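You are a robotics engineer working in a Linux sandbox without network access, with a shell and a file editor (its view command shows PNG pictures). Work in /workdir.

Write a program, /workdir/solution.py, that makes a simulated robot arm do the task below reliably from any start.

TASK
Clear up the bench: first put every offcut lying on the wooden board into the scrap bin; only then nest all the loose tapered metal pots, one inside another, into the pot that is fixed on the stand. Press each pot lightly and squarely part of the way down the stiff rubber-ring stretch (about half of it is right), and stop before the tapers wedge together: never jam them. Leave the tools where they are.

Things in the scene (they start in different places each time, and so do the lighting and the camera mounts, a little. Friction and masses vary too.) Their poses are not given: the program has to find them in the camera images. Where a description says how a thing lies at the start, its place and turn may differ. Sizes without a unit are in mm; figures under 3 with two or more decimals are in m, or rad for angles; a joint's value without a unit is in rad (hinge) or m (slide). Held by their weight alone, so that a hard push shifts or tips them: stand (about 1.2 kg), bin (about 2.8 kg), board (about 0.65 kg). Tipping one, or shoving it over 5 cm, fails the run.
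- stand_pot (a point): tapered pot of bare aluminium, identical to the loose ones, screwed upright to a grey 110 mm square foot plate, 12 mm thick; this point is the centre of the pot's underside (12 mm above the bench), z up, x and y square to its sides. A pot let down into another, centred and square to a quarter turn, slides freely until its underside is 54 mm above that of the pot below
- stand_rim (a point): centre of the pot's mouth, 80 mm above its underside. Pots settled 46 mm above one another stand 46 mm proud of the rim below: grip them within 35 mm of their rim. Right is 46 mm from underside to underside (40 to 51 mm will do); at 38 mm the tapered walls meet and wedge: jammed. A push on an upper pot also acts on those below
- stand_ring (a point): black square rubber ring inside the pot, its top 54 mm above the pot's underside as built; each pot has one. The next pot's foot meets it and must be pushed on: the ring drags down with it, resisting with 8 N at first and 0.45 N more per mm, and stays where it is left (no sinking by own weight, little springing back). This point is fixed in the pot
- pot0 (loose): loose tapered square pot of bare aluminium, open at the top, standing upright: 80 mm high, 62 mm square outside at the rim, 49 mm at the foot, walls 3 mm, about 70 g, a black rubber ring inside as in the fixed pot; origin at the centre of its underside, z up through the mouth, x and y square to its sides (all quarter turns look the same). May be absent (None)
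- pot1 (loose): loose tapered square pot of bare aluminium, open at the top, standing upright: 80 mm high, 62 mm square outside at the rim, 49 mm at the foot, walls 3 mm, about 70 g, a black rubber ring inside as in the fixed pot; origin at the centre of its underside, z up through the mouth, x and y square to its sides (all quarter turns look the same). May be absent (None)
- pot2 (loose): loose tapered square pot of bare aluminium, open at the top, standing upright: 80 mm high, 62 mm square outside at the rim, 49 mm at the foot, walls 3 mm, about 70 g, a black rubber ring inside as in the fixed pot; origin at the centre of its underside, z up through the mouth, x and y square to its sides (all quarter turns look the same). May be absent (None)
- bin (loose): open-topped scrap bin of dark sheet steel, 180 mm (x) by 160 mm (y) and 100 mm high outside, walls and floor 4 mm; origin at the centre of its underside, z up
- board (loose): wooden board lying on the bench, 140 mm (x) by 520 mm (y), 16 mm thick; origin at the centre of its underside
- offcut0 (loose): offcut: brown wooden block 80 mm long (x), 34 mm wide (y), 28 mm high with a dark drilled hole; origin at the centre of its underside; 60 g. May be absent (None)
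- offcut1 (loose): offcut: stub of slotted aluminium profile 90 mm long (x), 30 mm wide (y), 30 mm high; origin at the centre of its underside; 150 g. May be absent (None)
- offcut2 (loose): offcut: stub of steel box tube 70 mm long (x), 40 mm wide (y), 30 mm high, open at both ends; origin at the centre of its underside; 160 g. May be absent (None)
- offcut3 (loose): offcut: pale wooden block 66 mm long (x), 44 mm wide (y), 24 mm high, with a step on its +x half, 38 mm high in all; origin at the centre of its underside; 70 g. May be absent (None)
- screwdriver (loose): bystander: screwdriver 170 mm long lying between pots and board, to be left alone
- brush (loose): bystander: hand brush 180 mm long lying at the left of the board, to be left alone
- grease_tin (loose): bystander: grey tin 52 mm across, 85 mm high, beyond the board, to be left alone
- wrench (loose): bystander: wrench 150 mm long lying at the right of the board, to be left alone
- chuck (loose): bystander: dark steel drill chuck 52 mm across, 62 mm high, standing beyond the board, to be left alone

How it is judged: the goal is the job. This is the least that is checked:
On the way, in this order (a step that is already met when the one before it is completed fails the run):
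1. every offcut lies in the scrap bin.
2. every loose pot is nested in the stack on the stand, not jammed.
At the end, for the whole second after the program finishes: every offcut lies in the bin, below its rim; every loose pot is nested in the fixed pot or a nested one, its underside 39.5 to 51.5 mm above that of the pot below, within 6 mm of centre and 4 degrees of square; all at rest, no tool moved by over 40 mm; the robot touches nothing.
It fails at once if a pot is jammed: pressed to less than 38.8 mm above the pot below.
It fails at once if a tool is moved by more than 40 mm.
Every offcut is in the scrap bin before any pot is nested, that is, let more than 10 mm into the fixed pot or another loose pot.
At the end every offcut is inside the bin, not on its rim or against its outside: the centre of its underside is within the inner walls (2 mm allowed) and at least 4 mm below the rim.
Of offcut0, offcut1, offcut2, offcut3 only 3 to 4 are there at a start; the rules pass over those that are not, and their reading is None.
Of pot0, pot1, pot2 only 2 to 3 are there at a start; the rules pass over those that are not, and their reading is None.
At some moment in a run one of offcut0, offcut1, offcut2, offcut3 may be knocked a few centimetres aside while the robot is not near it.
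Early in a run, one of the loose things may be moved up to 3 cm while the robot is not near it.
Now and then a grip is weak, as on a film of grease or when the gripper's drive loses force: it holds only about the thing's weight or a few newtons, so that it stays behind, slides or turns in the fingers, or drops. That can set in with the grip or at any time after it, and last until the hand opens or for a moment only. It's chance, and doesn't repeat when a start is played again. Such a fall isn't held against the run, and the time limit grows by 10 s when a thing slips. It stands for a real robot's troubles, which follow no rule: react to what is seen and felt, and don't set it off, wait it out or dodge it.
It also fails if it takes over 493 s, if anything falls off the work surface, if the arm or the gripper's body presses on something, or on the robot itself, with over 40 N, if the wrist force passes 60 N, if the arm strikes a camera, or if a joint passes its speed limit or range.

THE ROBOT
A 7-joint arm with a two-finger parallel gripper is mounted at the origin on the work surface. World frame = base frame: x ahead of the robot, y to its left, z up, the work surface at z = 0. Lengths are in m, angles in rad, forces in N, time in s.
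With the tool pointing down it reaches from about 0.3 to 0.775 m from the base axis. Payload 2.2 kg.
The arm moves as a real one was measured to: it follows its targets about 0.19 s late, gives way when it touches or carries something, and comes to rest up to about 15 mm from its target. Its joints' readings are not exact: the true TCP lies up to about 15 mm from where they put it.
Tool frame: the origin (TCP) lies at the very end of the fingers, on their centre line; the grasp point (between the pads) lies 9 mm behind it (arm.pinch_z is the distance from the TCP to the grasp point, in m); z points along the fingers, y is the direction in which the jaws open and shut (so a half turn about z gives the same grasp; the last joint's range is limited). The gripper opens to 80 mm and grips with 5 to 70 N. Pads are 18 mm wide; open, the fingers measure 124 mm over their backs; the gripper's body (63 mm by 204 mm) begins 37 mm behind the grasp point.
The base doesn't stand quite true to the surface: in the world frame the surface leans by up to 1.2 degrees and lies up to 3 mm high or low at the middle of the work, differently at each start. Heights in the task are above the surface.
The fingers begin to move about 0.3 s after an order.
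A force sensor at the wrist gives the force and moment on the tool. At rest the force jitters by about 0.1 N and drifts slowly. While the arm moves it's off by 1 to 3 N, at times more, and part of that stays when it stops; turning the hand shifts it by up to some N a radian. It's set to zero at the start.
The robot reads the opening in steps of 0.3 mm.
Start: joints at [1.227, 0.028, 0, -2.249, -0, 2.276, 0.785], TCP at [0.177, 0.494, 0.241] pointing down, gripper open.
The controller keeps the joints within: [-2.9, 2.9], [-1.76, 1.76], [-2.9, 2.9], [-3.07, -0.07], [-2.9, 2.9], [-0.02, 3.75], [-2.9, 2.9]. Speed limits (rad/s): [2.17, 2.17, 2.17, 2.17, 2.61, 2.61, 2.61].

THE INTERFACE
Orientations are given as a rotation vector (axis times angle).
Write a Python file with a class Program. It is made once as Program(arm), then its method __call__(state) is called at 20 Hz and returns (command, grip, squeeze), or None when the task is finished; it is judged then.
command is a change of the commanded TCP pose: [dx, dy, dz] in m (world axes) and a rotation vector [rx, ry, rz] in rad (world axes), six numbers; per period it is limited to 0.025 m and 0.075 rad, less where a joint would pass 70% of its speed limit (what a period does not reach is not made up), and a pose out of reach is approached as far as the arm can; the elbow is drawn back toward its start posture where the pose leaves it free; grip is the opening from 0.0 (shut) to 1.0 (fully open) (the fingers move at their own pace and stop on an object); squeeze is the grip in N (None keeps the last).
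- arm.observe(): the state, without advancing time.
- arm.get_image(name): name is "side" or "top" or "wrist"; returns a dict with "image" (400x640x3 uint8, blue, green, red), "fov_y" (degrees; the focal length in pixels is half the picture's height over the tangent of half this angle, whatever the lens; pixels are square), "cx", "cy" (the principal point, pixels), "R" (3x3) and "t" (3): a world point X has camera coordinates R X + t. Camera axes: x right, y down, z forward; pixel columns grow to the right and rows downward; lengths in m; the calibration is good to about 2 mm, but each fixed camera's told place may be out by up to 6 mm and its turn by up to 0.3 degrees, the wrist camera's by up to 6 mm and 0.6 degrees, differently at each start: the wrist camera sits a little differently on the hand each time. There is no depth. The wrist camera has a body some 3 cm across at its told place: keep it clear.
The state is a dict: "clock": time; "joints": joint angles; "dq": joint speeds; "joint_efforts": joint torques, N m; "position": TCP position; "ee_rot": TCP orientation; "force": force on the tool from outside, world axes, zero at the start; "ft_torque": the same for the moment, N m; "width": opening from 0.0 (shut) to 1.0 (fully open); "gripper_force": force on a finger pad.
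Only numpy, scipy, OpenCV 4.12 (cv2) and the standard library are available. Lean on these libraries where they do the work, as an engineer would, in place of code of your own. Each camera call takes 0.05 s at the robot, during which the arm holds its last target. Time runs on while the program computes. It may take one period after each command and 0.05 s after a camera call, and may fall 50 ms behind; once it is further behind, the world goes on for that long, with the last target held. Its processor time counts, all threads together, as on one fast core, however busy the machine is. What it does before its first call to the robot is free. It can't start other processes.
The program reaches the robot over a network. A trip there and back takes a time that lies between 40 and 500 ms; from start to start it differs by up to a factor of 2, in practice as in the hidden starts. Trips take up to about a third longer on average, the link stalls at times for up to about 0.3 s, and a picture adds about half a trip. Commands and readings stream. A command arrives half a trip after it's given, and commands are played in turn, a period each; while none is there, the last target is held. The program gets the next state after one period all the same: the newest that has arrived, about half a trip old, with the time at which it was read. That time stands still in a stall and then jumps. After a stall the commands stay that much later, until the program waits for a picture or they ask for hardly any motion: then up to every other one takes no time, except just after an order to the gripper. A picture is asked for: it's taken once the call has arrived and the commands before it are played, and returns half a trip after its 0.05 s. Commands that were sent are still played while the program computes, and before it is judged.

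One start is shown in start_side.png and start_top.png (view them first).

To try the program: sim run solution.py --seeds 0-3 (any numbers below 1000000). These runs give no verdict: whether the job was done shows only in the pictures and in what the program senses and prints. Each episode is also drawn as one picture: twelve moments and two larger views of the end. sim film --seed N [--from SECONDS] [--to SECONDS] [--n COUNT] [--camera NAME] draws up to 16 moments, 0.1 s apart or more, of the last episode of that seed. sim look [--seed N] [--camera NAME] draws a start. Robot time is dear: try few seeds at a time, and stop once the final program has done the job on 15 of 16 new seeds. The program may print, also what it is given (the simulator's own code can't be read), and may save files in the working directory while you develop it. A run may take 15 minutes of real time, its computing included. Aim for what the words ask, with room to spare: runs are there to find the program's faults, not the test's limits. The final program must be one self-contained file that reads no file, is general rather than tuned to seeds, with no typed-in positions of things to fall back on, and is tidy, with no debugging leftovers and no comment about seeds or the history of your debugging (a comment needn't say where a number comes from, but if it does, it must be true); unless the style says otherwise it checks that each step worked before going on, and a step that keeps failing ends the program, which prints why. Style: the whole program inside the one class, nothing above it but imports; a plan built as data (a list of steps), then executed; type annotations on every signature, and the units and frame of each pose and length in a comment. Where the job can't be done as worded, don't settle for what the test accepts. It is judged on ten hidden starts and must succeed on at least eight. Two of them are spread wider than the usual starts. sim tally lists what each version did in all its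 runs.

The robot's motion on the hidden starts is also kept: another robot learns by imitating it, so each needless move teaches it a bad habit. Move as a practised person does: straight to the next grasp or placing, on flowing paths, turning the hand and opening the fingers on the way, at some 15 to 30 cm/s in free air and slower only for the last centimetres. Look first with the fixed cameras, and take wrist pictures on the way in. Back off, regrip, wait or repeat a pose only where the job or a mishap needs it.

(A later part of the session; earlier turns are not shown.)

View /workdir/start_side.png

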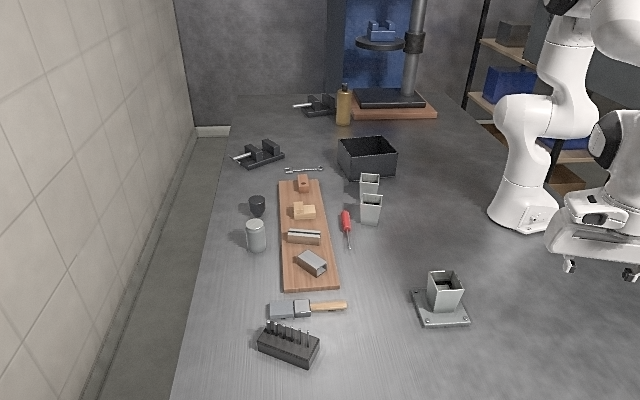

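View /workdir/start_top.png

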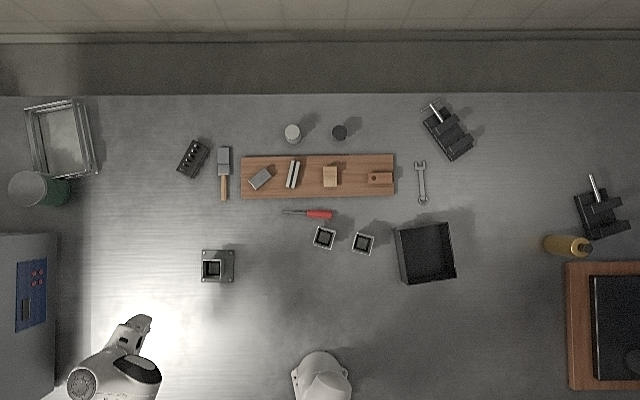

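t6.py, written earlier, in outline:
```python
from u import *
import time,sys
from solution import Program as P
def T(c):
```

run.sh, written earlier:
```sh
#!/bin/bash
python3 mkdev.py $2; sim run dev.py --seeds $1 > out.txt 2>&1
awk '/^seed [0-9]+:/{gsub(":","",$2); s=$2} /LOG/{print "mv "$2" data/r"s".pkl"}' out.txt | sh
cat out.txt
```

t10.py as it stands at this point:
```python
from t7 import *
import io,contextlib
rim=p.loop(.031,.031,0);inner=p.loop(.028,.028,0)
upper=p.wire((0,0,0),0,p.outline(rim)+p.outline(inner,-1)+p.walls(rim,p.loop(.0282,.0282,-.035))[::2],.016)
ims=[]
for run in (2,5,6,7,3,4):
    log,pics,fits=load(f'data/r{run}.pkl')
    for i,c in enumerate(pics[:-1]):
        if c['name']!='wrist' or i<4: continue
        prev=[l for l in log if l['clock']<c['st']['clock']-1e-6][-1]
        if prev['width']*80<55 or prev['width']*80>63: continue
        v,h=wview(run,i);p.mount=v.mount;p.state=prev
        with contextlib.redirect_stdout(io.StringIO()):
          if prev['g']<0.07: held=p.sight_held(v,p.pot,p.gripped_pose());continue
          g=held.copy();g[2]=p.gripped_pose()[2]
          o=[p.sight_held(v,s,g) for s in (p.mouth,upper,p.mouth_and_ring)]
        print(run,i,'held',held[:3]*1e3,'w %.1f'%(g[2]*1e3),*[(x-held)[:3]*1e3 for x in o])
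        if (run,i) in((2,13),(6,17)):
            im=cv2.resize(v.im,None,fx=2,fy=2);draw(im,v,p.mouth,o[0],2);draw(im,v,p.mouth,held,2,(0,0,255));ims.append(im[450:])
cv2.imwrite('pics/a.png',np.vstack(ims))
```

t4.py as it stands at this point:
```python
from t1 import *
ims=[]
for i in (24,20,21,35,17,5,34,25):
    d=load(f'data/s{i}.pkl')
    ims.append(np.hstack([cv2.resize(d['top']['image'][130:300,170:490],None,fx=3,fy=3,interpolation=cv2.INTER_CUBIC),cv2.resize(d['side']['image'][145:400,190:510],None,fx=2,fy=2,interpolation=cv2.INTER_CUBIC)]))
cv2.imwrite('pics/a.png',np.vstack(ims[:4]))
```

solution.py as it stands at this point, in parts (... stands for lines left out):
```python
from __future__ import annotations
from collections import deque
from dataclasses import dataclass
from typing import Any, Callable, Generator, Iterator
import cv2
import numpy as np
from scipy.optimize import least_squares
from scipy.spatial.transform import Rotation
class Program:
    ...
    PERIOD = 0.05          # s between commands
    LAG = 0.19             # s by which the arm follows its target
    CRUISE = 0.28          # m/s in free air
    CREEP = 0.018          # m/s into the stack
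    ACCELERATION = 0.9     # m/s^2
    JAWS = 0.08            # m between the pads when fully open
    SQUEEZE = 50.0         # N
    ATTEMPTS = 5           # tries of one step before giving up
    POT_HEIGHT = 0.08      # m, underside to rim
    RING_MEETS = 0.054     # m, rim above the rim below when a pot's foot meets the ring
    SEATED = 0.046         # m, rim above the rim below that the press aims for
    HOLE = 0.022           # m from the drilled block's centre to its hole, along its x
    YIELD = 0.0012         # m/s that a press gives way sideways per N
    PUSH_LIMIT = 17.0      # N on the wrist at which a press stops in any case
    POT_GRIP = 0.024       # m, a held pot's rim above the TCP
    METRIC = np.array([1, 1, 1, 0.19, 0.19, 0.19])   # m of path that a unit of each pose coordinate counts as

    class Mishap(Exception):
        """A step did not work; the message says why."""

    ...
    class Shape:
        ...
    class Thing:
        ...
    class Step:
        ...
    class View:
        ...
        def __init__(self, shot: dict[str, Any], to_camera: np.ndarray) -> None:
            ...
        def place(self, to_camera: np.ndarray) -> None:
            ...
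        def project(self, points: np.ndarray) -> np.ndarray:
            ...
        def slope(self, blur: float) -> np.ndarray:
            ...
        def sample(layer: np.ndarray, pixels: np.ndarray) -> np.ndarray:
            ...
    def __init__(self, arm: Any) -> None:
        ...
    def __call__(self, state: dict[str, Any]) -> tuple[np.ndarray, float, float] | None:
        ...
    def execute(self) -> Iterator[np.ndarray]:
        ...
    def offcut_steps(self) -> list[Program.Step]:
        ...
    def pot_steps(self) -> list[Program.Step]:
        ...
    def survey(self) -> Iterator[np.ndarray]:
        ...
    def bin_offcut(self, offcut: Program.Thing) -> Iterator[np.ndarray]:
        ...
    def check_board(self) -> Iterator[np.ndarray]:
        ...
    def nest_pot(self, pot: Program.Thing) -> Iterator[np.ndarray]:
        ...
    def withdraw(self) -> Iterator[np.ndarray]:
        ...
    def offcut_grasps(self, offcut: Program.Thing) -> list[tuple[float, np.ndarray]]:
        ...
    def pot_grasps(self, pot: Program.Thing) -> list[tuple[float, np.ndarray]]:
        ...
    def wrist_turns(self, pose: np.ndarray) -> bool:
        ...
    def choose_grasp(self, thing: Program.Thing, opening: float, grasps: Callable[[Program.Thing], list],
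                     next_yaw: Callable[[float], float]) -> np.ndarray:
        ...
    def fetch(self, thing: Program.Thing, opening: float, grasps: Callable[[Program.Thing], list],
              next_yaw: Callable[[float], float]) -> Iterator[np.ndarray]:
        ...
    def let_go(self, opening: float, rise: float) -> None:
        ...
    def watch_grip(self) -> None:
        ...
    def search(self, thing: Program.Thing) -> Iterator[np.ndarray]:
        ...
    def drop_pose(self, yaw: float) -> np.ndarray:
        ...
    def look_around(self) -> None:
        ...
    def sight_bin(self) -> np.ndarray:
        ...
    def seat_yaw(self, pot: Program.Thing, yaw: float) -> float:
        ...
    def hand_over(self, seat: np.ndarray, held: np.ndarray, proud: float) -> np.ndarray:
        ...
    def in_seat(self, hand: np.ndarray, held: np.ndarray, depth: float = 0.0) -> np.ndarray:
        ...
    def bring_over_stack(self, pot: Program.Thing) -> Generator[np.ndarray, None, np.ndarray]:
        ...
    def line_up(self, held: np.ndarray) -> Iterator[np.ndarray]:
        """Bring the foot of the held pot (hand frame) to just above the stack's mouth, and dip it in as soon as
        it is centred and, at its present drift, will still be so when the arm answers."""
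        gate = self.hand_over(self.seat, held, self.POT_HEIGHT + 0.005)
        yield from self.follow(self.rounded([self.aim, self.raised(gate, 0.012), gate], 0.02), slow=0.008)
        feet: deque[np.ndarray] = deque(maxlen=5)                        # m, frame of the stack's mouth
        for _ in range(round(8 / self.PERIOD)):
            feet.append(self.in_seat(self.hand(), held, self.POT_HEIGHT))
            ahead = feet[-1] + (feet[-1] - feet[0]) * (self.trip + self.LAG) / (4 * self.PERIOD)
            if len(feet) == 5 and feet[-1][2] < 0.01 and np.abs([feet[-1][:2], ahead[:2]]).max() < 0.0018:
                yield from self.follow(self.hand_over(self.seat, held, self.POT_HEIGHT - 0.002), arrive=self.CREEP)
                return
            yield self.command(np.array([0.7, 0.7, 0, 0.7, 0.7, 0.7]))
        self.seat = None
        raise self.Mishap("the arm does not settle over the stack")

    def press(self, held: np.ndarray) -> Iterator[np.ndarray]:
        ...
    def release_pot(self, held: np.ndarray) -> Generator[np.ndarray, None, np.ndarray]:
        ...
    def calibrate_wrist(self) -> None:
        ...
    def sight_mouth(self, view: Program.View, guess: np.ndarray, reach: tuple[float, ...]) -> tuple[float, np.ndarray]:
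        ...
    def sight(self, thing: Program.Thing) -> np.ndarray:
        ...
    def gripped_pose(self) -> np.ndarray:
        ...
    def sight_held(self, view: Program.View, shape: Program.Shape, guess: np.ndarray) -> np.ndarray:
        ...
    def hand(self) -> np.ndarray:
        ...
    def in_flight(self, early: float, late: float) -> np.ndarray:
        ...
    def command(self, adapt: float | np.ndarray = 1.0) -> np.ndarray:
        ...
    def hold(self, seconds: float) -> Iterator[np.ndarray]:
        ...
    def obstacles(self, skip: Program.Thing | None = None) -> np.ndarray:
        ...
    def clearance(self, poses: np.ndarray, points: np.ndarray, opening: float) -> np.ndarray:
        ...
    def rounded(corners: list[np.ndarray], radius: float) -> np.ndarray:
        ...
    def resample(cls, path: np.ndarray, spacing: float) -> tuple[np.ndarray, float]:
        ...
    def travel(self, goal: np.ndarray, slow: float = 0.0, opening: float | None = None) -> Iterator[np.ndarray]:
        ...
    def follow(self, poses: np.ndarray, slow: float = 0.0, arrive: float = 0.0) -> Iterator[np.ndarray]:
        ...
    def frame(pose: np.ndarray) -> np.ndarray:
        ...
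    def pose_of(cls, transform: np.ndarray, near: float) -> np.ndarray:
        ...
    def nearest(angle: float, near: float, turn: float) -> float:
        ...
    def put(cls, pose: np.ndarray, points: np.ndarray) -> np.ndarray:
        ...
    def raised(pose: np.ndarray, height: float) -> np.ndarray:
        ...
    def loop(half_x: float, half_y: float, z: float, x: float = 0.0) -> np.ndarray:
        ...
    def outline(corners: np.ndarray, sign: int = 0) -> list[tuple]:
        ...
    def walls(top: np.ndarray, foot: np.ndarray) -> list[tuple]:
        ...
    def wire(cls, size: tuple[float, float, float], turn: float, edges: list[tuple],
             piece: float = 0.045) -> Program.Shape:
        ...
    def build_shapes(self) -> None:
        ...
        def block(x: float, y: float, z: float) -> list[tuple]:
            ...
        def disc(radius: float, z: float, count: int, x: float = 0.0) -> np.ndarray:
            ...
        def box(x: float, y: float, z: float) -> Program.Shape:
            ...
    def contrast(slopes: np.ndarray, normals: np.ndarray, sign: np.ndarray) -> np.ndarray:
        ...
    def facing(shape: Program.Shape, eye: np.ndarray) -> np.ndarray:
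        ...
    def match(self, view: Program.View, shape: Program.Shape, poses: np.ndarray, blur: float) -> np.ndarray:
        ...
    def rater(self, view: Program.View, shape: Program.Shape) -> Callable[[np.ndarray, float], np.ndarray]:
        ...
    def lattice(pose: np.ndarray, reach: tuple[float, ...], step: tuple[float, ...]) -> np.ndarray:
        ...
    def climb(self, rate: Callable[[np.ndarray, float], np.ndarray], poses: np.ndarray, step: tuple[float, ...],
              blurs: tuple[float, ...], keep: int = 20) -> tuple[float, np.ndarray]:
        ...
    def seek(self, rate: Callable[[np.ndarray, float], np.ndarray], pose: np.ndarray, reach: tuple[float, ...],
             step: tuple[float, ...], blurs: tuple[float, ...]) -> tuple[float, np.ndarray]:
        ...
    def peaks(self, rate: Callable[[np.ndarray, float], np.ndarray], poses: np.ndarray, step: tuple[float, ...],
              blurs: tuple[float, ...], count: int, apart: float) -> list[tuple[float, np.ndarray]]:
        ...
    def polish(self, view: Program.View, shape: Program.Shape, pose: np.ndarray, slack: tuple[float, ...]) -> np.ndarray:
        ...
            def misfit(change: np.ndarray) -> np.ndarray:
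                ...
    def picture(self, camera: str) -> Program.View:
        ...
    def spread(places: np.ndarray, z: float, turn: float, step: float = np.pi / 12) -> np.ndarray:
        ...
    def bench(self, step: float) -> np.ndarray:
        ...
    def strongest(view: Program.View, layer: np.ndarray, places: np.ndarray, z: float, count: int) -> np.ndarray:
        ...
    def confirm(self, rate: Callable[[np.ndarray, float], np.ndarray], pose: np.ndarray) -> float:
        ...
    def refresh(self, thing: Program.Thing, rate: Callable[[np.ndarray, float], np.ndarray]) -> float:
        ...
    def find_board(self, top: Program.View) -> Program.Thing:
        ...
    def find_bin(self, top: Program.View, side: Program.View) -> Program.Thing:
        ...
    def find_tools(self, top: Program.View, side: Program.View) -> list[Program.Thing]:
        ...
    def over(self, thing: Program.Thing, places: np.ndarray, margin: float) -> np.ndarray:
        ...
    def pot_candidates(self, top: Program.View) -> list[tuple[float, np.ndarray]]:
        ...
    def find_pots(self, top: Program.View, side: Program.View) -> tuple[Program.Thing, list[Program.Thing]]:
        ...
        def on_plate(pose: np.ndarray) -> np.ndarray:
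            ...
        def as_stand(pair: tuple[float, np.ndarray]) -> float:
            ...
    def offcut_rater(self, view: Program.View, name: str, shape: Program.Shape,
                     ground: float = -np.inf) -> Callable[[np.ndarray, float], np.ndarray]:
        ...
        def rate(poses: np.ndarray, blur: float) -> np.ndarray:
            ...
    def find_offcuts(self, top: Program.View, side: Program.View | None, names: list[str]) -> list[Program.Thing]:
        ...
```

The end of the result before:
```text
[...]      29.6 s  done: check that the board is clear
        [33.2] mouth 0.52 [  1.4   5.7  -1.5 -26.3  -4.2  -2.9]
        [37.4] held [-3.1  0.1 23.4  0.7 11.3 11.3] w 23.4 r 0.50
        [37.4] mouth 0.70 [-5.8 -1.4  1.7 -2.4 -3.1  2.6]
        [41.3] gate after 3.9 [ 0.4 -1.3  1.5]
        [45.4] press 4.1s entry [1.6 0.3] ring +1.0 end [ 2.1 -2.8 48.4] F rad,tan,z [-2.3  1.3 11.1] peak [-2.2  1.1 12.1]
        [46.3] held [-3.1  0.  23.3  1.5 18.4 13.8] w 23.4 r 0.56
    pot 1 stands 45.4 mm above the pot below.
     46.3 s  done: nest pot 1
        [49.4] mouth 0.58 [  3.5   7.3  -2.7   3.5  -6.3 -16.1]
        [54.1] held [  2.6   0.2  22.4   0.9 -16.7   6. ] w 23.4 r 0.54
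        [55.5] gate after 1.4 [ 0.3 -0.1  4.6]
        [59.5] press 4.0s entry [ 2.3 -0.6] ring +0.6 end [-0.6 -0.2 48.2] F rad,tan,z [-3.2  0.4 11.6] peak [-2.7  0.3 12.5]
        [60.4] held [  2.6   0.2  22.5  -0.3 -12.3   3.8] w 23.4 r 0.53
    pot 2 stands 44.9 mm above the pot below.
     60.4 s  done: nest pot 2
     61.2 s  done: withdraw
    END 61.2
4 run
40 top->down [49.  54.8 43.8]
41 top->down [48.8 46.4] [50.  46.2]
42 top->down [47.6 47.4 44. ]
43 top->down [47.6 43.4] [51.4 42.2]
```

```bash
cd /workdir && export OMP_NUM_THREADS=1 && cat > t11.py <<'E'
from t6 import *
# foot error (radial, tangential, z) around each entry, against the final lateral aim
def foot(h): return p.put(h,np.array([0,0,-.057]))
W,H=600,260;ims=[]
for arg in sys.argv[1:]:
    run,t=arg.split(':');t=float(t)
    log,pics,fits=load(f'data/r{run}.pkl')
    L=[l for l in log if t-3.5<=l['clock']<=t+2.5];g=[l for l in L if l['clock']<=t-.3][-1]
    ref=foot(g['aim']);r=ref[:2]/np.linalg.norm(ref[:2]);B=np.array([[r[0],r[1],0],[-r[1],r[0],0],[0,0,1]])
    im=np.full((H,W,3),255,np.uint8);X=(np.array([l['clock'] for l in L])-t+3.5)*100
    e=np.array([B@(foot(l['hand'])-ref) for l in L])*1e3;c=np.array([B@(foot(l['aim']+l['trim'])-ref) for l in L])*1e3
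    for y in (-3.5,0,3.5): cv2.line(im,(0,int(H/2-y*14)),(W,int(H/2-y*14)),(200,200,200))
    cv2.line(im,(350,0),(350,H),(200,200,200))
    for k,col in enumerate(((0,0,255),(0,160,0),(255,0,0))):
        for d,th in((e,2),(c,1)): cv2.polylines(im,[np.c_[X,H/2-np.clip(d[:,k]*(14 if k<2 else 4),-200,200)].astype(np.int32)],False,col,th,cv2.LINE_AA)
    cv2.putText(im,arg+' r=%.2f'%np.linalg.norm(ref[:2]),(400,20),0,.5,(0,0,0));ims.append(cv2.copyMakeBorder(im,1,1,1,1,0))
while len(ims)%3: ims.append(ims[0]*0)
cv2.imwrite('pics/a.png',np.vstack([np.hstack(ims[i:i+3]) for i in range(0,len(ims),3)]))
E
python3 t11.py 40:40.7 40:56.7 40:74.9 41:42.3 41:55.4 42:50.6 42:64.5 42:69.9 42:84.5 43:41.3 43:55.5
```

View /workdir/pics/a.png

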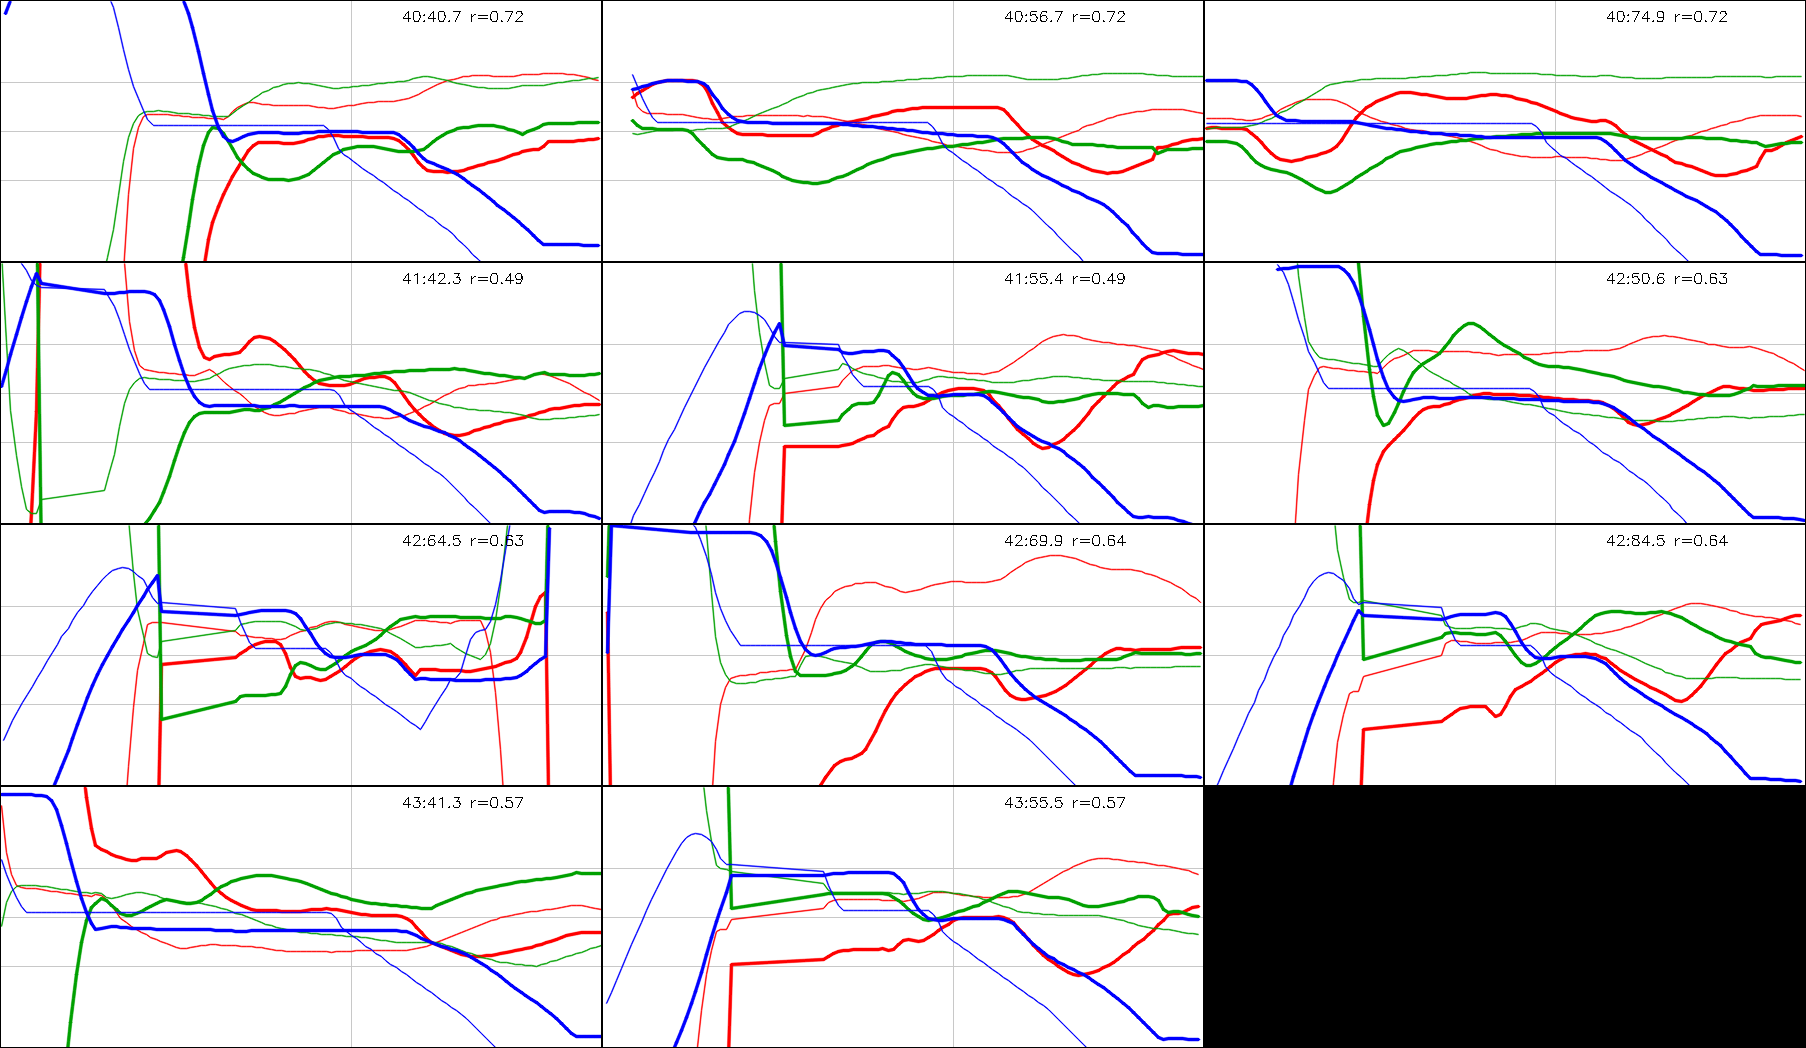

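```bash
cd /workdir && cat > ed.py <<'E'
import re
s=open('solution.py').read()
def rep(a,b):
    global s
    assert s.count(a)==1,(s.count(a),a)
    s=s.replace(a,b)
def between(a,b,new):
    global s
    i=s.index(a);j=s.index(b,i);s=s[:i]+new+s[j:]
def save(): open('solution.py','w').write(s)
E
python3 - <<'E'
from ed import *
rep('''            if len(feet) == 5 and feet[-1][2] < 0.01 and np.abs([feet[-1][:2], ahead[:2]]).max() < 0.0018:
''','''            if len(feet) == 6 and feet[0][2] < 0.009 and np.abs([feet[-1][:2], ahead[:2]]).max() < 0.002:
                outward = np.r_[gate[:2] / np.linalg.norm(gate[:2]), 0, 0, 0, 0]
                self.trim = self.trim + 0.0015 * outward                 # starting down, the arm swings in a little
''')
rep("deque(maxlen=5)","deque(maxlen=6)");rep("/ (4 * self.PERIOD)","/ (5 * self.PERIOD)")
rep("PUSH_LIMIT = 17.0","PUSH_LIMIT = 15.0")
save()
E
cat > drop.py <<'E'


_P2 = Program
class Program(_P2):
    """dev only: opens the fingers for a moment at chosen points to imitate a drop"""
    def __init__(s, arm):
        s._n, s._since, s._last, s._open, s._done = 0, 0, None, 0, set()
        super().__init__(arm)
    def __call__(s, st):
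        r = super().__call__(st)
        if r is None: return r
        if not hasattr(s, '_rng'): s._rng = np.random.default_rng(int(abs(s.board.pose[0]) * 1e6)); s._when = {}
        t = s.carried
        if t is not s._last: s._since, s._last = 0, t
        s._since += 1
        if t is not None and t.name not in s._done and (t in s.pots) in WHICH:
            k = s._when.setdefault(t.name, s._rng.integers(*(POT_T if t in s.pots else OFF_T)))
            if s._since == k:
                s._done.add(t.name); s._open = 7; s._say('DROP', t.name, k, s.aim[:3])
        if s._open:
            s._open -= 1
            if t is not None: return r[0], min(1., (t.shape.size[1] + .012) / .08), r[2]
        return r
    def search(s, thing):
        s._say('search', thing.name, thing.pose[:4])
        try: yield from super().search(thing)
        finally: s._say('  ->', thing.astray, thing.pose[:4], thing.shape.size)
WHICH, OFF_T, POT_T = (False, True), (6, 32), (16, 55)
E
./run.sh 44-47 drop.py
```

```text
seed 44: ran (66.12 s, 4.72 s of it while the program computed)
  peaks (forces smoothed over 0.04 s; joint_speed as a share of its limit): {'wrist_N': 24.95, 'joint_speed': 0.5}
    Found 3 loose pots and the tube, drilled block, stepped block.
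      2.3 s  done: survey the bench
      5.8 s  bin the drilled block: it is not where it was
        [5.8] search drilled block [0.686 0.129 0.016 3.35 ]
        [7.8]   -> False [0.688 0.11  0.017 0.2  ] (0.08, 0.034, 0.028)
        [9.8] sight drilled block [  6.3 -24.4 -20.4  -0.2  -2.9   4. ]
     12.3 s  bin the drilled block: it slipped out of the fingers
        [12.3] search drilled block [ 0.715  0.101 -0.003  0.2  ]
        [14.4]   -> False [0.701 0.099 0.019 3.325] (0.08, 0.034, 0.028)
        [16.5] sight drilled block [-1.4  8.1 -2.9  8.7 -4.6 24.7]
        [19.7] DROP drilled block 30 [0.603 0.32  0.157]
     21.5 s  bin the drilled block: it slipped out of the fingers
        [21.5] search drilled block [0.608 0.327 0.019 3.334]
        [23.4]   -> False [0.63  0.216 0.005 1.1  ] (0.08, 0.034, 0.028)
        [25.6] sight drilled block [ -7.1   8.   -5.    1.3 -33.9  -8.3]
     30.3 s  done: bin the drilled block
        [33.5] sight tube [  7.5 -24.2  17.    0.2 -19.6  21.3]
        [35.9] DROP tube 14 [ 0.653 -0.046  0.164]
     37.2 s  bin the tube: it slipped out of the fingers
        [37.2] search tube [ 0.677 -0.052  0.033  1.097]
        [39.6]   -> False [0.705 0.028 0.018 1.1  ] (0.07, 0.04, 0.03)
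        [41.7] sight tube [  0.5   8.4   8.6  -8.5 -76.8 -13.4]
        [43.5] moved tin 0.36 0.28 [-37. -38.   0.  75.   0.   0.]
     46.9 s  done: bin the tube
        [50.8] sight stepped block [  18.2   24.1   13.5 -215.8   -8.9  -59.6]
        [53.2] moved tin 0.36 0.28 [-23.  12.   0.   0.   0.   0.]
        [54.2] DROP stepped block 21 [ 0.581 -0.058  0.18 ]
     55.6 s  bin the stepped block: it slipped out of the fingers
        [55.6] search stepped block [ 0.6   -0.066  0.03   2.876]
        [57.9]   -> True [ 0.6   -0.066  0.03   2.876] (0.066, 0.044, 0.038)
     57.9 s  bin the stepped block: it is not to be found
        [57.9] search stepped block [ 0.6   -0.066  0.03   2.876]
        [59.5]   -> True [ 0.6   -0.066  0.03   2.876] (0.066, 0.044, 0.038)
     59.5 s  bin the stepped block: it is not to be found
        [59.5] search stepped block [ 0.6   -0.066  0.03   2.876]
        [61.2]   -> True [ 0.6   -0.066  0.03   2.876] (0.066, 0.044, 0.038)
     61.2 s  bin the stepped block: it is not to be found
        [61.2] search stepped block [ 0.6   -0.066  0.03   2.876]
        [62.8]   -> True [ 0.6   -0.066  0.03   2.876] (0.066, 0.044, 0.038)
     62.8 s  bin the stepped block: it is not to be found
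    Giving up: 'bin the stepped block' failed 5 times, last because it is not to be found.
    END 62.8
seed 45: ran (43.76 s, 2.25 s of it while the program computed)
  peaks (forces smoothed over 0.04 s; joint_speed as a share of its limit): {'wrist_N': 26.75, 'joint_speed': 0.51}
    Found 3 loose pots and the drilled block, profile, tube, stepped block.
      2.0 s  done: survey the bench
        [5.3] sight tube [  4.   -3.5   8.1  -3.1 -23.9 -36.4]
        [7.1] moved bin 0.76 0.74 [ 4. -2.  0.  0.  0.  0.]
        [8.5] DROP tube 31 [0.537 0.396 0.187]
      9.9 s  bin the tube: it slipped out of the fingers
        [9.9] search tube [0.54  0.393 0.016 2.715]
        [11.4]   -> False [0.407 0.469 0.016 1.6  ] (0.07, 0.03, 0.04)
        [13.6] sight tube [20.1 18.2  3.8 38.  -7.9  5.2]
     16.0 s  bin the tube: it slipped out of the fingers
     16.0 s  done: bin the tube
        [18.8] sight drilled block [ 10.3 -26.1  -0.1 -82.2 -22.5  18.6]
        [21.8] DROP drilled block 27 [0.592 0.256 0.159]
     23.5 s  bin the drilled block: it slipped out of the fingers
        [23.5] search drilled block [0.594 0.28  0.016 4.568]
        [25.4]   -> False [0.579 0.353 0.005 2.075] (0.08, 0.034, 0.028)
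        [28.7] sight drilled block [ -5.1   6.4  -1.4  17.8 -22.8 -12.1]
     30.9 s  bin the drilled block: it slipped out of the fingers
        [32.0] sight drilled block [  0.1   1.1  -0.3  -0.8 -23.2  -9.5]
     34.3 s  bin the drilled block: it slipped out of the fingers
        [35.4] sight drilled block [  0.5   0.1  -0.1  -1.1 -25.3 -11.4]
     37.7 s  bin the drilled block: it slipped out of the fingers
        [38.8] sight drilled block [  0.2   0.1   0.    1.  -25.3 -11.6]
     41.0 s  bin the drilled block: it slipped out of the fingers
    Giving up: 'bin the drilled block' failed 5 times, last because it slipped out of the fingers.
    END 41.0
seed 46: ran (72.18 s, 3.53 s of it while the program computed)
  peaks (forces smoothed over 0.04 s; joint_speed as a share of its limit): {'wrist_N': 6.86, 'joint_speed': 0.46}
    Found 2 loose pots and the profile, tube, stepped block.
      2.3 s  done: survey the bench
        [6.2] sight stepped block [  4.2  -7.7  -6.9 -23.6   2.4  -2.4]
        [8.7] DROP stepped block 11 [ 0.655 -0.003  0.089]
     10.1 s  bin the stepped block: it slipped out of the fingers
        [10.1] search stepped block [0.666 0.019 0.016 5.998]
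        [12.3]   -> False [0.659 0.05  0.019 2.575] (0.066, 0.044, 0.038)
        [14.8] sight stepped block [  0.8   4.8   8.5  28.7 -26.7   2.9]
        [16.8] moved bin 0.72 0.69 [ 1. -7.  0.  0.  0.  0.]
     20.7 s  done: bin the stepped block
        [23.7] sight tube [ -3.8  -5.1   6.3 -10.3 -19.    0.3]
        [25.6] moved bin 0.74 0.69 [-1.  8.  0.  0.  0.  0.]
        [27.0] DROP tube 30 [0.56  0.081 0.183]
     28.7 s  bin the tube: it slipped out of the fingers
        [28.7] search tube [0.567 0.112 0.016 2.708]
        [30.6]   -> False [0.525 0.15  0.001 1.35 ] (0.07, 0.04, 0.03)
        [32.7] sight tube [-2.5  6.2 -5.9 15.4 -3.8 -4.1]
        [34.5] moved bin 0.72 0.69 [ -1.  -5.   0. -50.   0.   0.]
     38.0 s  done: bin the tube
        [41.3] sight profile [ 1.9 -6.   7.1  0.5 -5.2 -2.2]
        [43.1] moved bin 0.72 0.69 [ 0.  5.  0. 50.  0.  0.]
        [44.2] DROP profile 23 [ 0.58  -0.08   0.147]
     45.6 s  bin the profile: it slipped out of the fingers
        [45.6] search profile [ 0.589 -0.053  0.016  2.719]
        [47.9]   -> False [ 0.556  0.021 -0.003  1.75 ] (0.09, 0.03, 0.03)
        [49.9] sight profile [  3.2   4.8  -6.6  20.  -78.6  -1.7]
     55.2 s  done: bin the profile
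        [55.9] moved pot 1 0.77 0.78 [-6.  1.  0. 25.  0.  0.]
     55.9 s  done: check that the board is clear
        [59.0] mouth 0.57 [ -1.5  -3.    3.7 -44.2 -26.2  16.7]
        [61.7] DROP pot 2 33 [ 0.406 -0.339  0.204]
        [62.8] held [-2.1  0.5 10.4 -5.9 33.  11.6] w 8.0 r 0.42
        [62.8] mouth 0.67 [-6.4 -1.2  1.1 -3.4 -3.2 -1.6]
     63.1 s  nest pot 2: it slipped out of the fingers
        [63.1] search pot 2 [ 0.439 -0.277  0.08   0.776]
        [64.7]   -> True [ 0.439 -0.277  0.08   0.776] (0.062, 0.062, 0.0)
     64.7 s  nest pot 2: it is not to be found
        [64.7] search pot 2 [ 0.439 -0.277  0.08   0.776]
        [66.1]   -> True [ 0.439 -0.277  0.08   0.776] (0.062, 0.062, 0.0)
     66.1 s  nest pot 2: it is not to be found
        [66.1] search pot 2 [ 0.439 -0.277  0.08   0.776]
        [67.5]   -> True [ 0.439 -0.277  0.08   0.776] (0.062, 0.062, 0.0)
     67.5 s  nest pot 2: it is not to be found
        [67.5] search pot 2 [ 0.439 -0.277  0.08   0.776]
        [69.0]   -> True [ 0.439 -0.277  0.08   0.776] (0.062, 0.062, 0.0)
     69.0 s  nest pot 2: it is not to be found
    Giving up: 'nest pot 2' failed 5 times, last because it is not to be found.
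    END 69.0
seed 47: ran (91.6 s, 4.9 s of it while the program computed)
  peaks (forces smoothed over 0.04 s; joint_speed as a share of its limit): {'wrist_N': 11.51, 'joint_speed': 0.49}
    Found 3 loose pots and the profile, drilled block, tube, stepped block.
      2.6 s  done: survey the bench
        [6.2] sight tube [  8.7 -14.2   2.4  -9.3  -3.4 -27. ]
        [9.5] DROP tube 28 [0.489 0.312 0.18 ]
     11.1 s  bin the tube: it slipped out of the fingers
        [11.1] search tube [0.503 0.331 0.016 2.97 ]
        [12.9]   -> False [0.387 0.385 0.    0.107] (0.07, 0.04, 0.03)
     12.9 s  done: bin the tube
        [15.7] sight profile [ -3.5  -4.1  -3.8  -3.8 -16.9  -6.2]
        [18.5] DROP profile 20 [0.574 0.15  0.175]
     20.0 s  bin the profile: it slipped out of the fingers
        [20.0] search profile [0.576 0.189 0.016 1.779]
        [22.6]   -> False [0.53  0.227 0.002 1.625] (0.09, 0.03, 0.03)
        [24.7] sight profile [-5.2  7.4 -8.9 14.5  2.  -6.3]
     29.0 s  done: bin the profile
        [32.5] sight stepped block [  2.5  -7.9  14.8   5.8 -11.5  -1.1]
        [35.6] DROP stepped block 20 [0.595 0.027 0.185]
     37.1 s  bin the stepped block: it slipped out of the fingers
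        [37.1] search stepped block [0.6   0.071 0.016 0.218]
        [39.6]   -> False [0.542 0.06  0.018 0.525] (0.063, 0.044, 0.032)
        [42.3] sight stepped block [-11.1   2.2 -17.  -13.3  -6.9  -1.2]
     47.3 s  done: bin the stepped block
     50.9 s  bin the drilled block: it is not where it was
        [50.9] search drilled block [ 0.657 -0.142  0.016  3.67 ]
        [53.1]   -> False [ 0.679 -0.184  0.019  0.525] (0.08, 0.034, 0.028)
     55.4 s  bin the drilled block: it is not where it was
        [55.4] search drilled block [ 0.679 -0.184  0.019  0.525]
        [57.5]   -> False [ 0.749 -0.152  0.009  0.55 ] (0.08, 0.034, 0.028)
        [60.1] sight drilled block [ 7.7  9.  16.3 27.4 -5.3  6.7]
        [62.9] DROP drilled block 18 [ 0.738 -0.146  0.131]
     63.2 s  bin the drilled block: it slipped out of the fingers
        [64.7] sight drilled block [11.8 -6.1  5.2 26.9 -5.   1. ]
     71.3 s  done: bin the drilled block
     72.1 s  done: check that the board is clear
        [75.9] mouth 0.48 [-12.1  -3.1  -6.7  43.4 -12.2   1.8]
        [80.0] held [  4.    0.7  24.9  11.2 -30.4  10.9] w 24.9 r 0.59
        [80.0] mouth 0.62 [-4.   2.6  3.  44.4  0.1  0.3]
        [80.3] DROP pot 3 48 [ 0.325 -0.381  0.176]
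     81.8 s  nest pot 3: it slipped out of the fingers
        [81.8] search pot 3 [ 0.324 -0.36   0.08   0.634]
        [83.5]   -> True [ 0.324 -0.36   0.08   0.634] (0.062, 0.062, 0.0)
     83.5 s  nest pot 3: it is not to be found
        [83.5] search pot 3 [ 0.324 -0.36   0.08   0.634]
        [85.1]   -> True [ 0.324 -0.36   0.08   0.634] (0.062, 0.062, 0.0)
     85.1 s  nest pot 3: it is not to be found
        [85.1] search pot 3 [ 0.324 -0.36   0.08   0.634]
        [86.6]   -> True [ 0.324 -0.36   0.08   0.634] (0.062, 0.062, 0.0)
     86.6 s  nest pot 3: it is not to be found
        [86.6] search pot 3 [ 0.324 -0.36   0.08   0.634]
        [88.1]   -> True [ 0.324 -0.36   0.08   0.634] (0.062, 0.062, 0.0)
     88.1 s  nest pot 3: it is not to be found
    Giving up: 'nest pot 3' failed 5 times, last because it is not to be found.
    END 88.1
4 run
```

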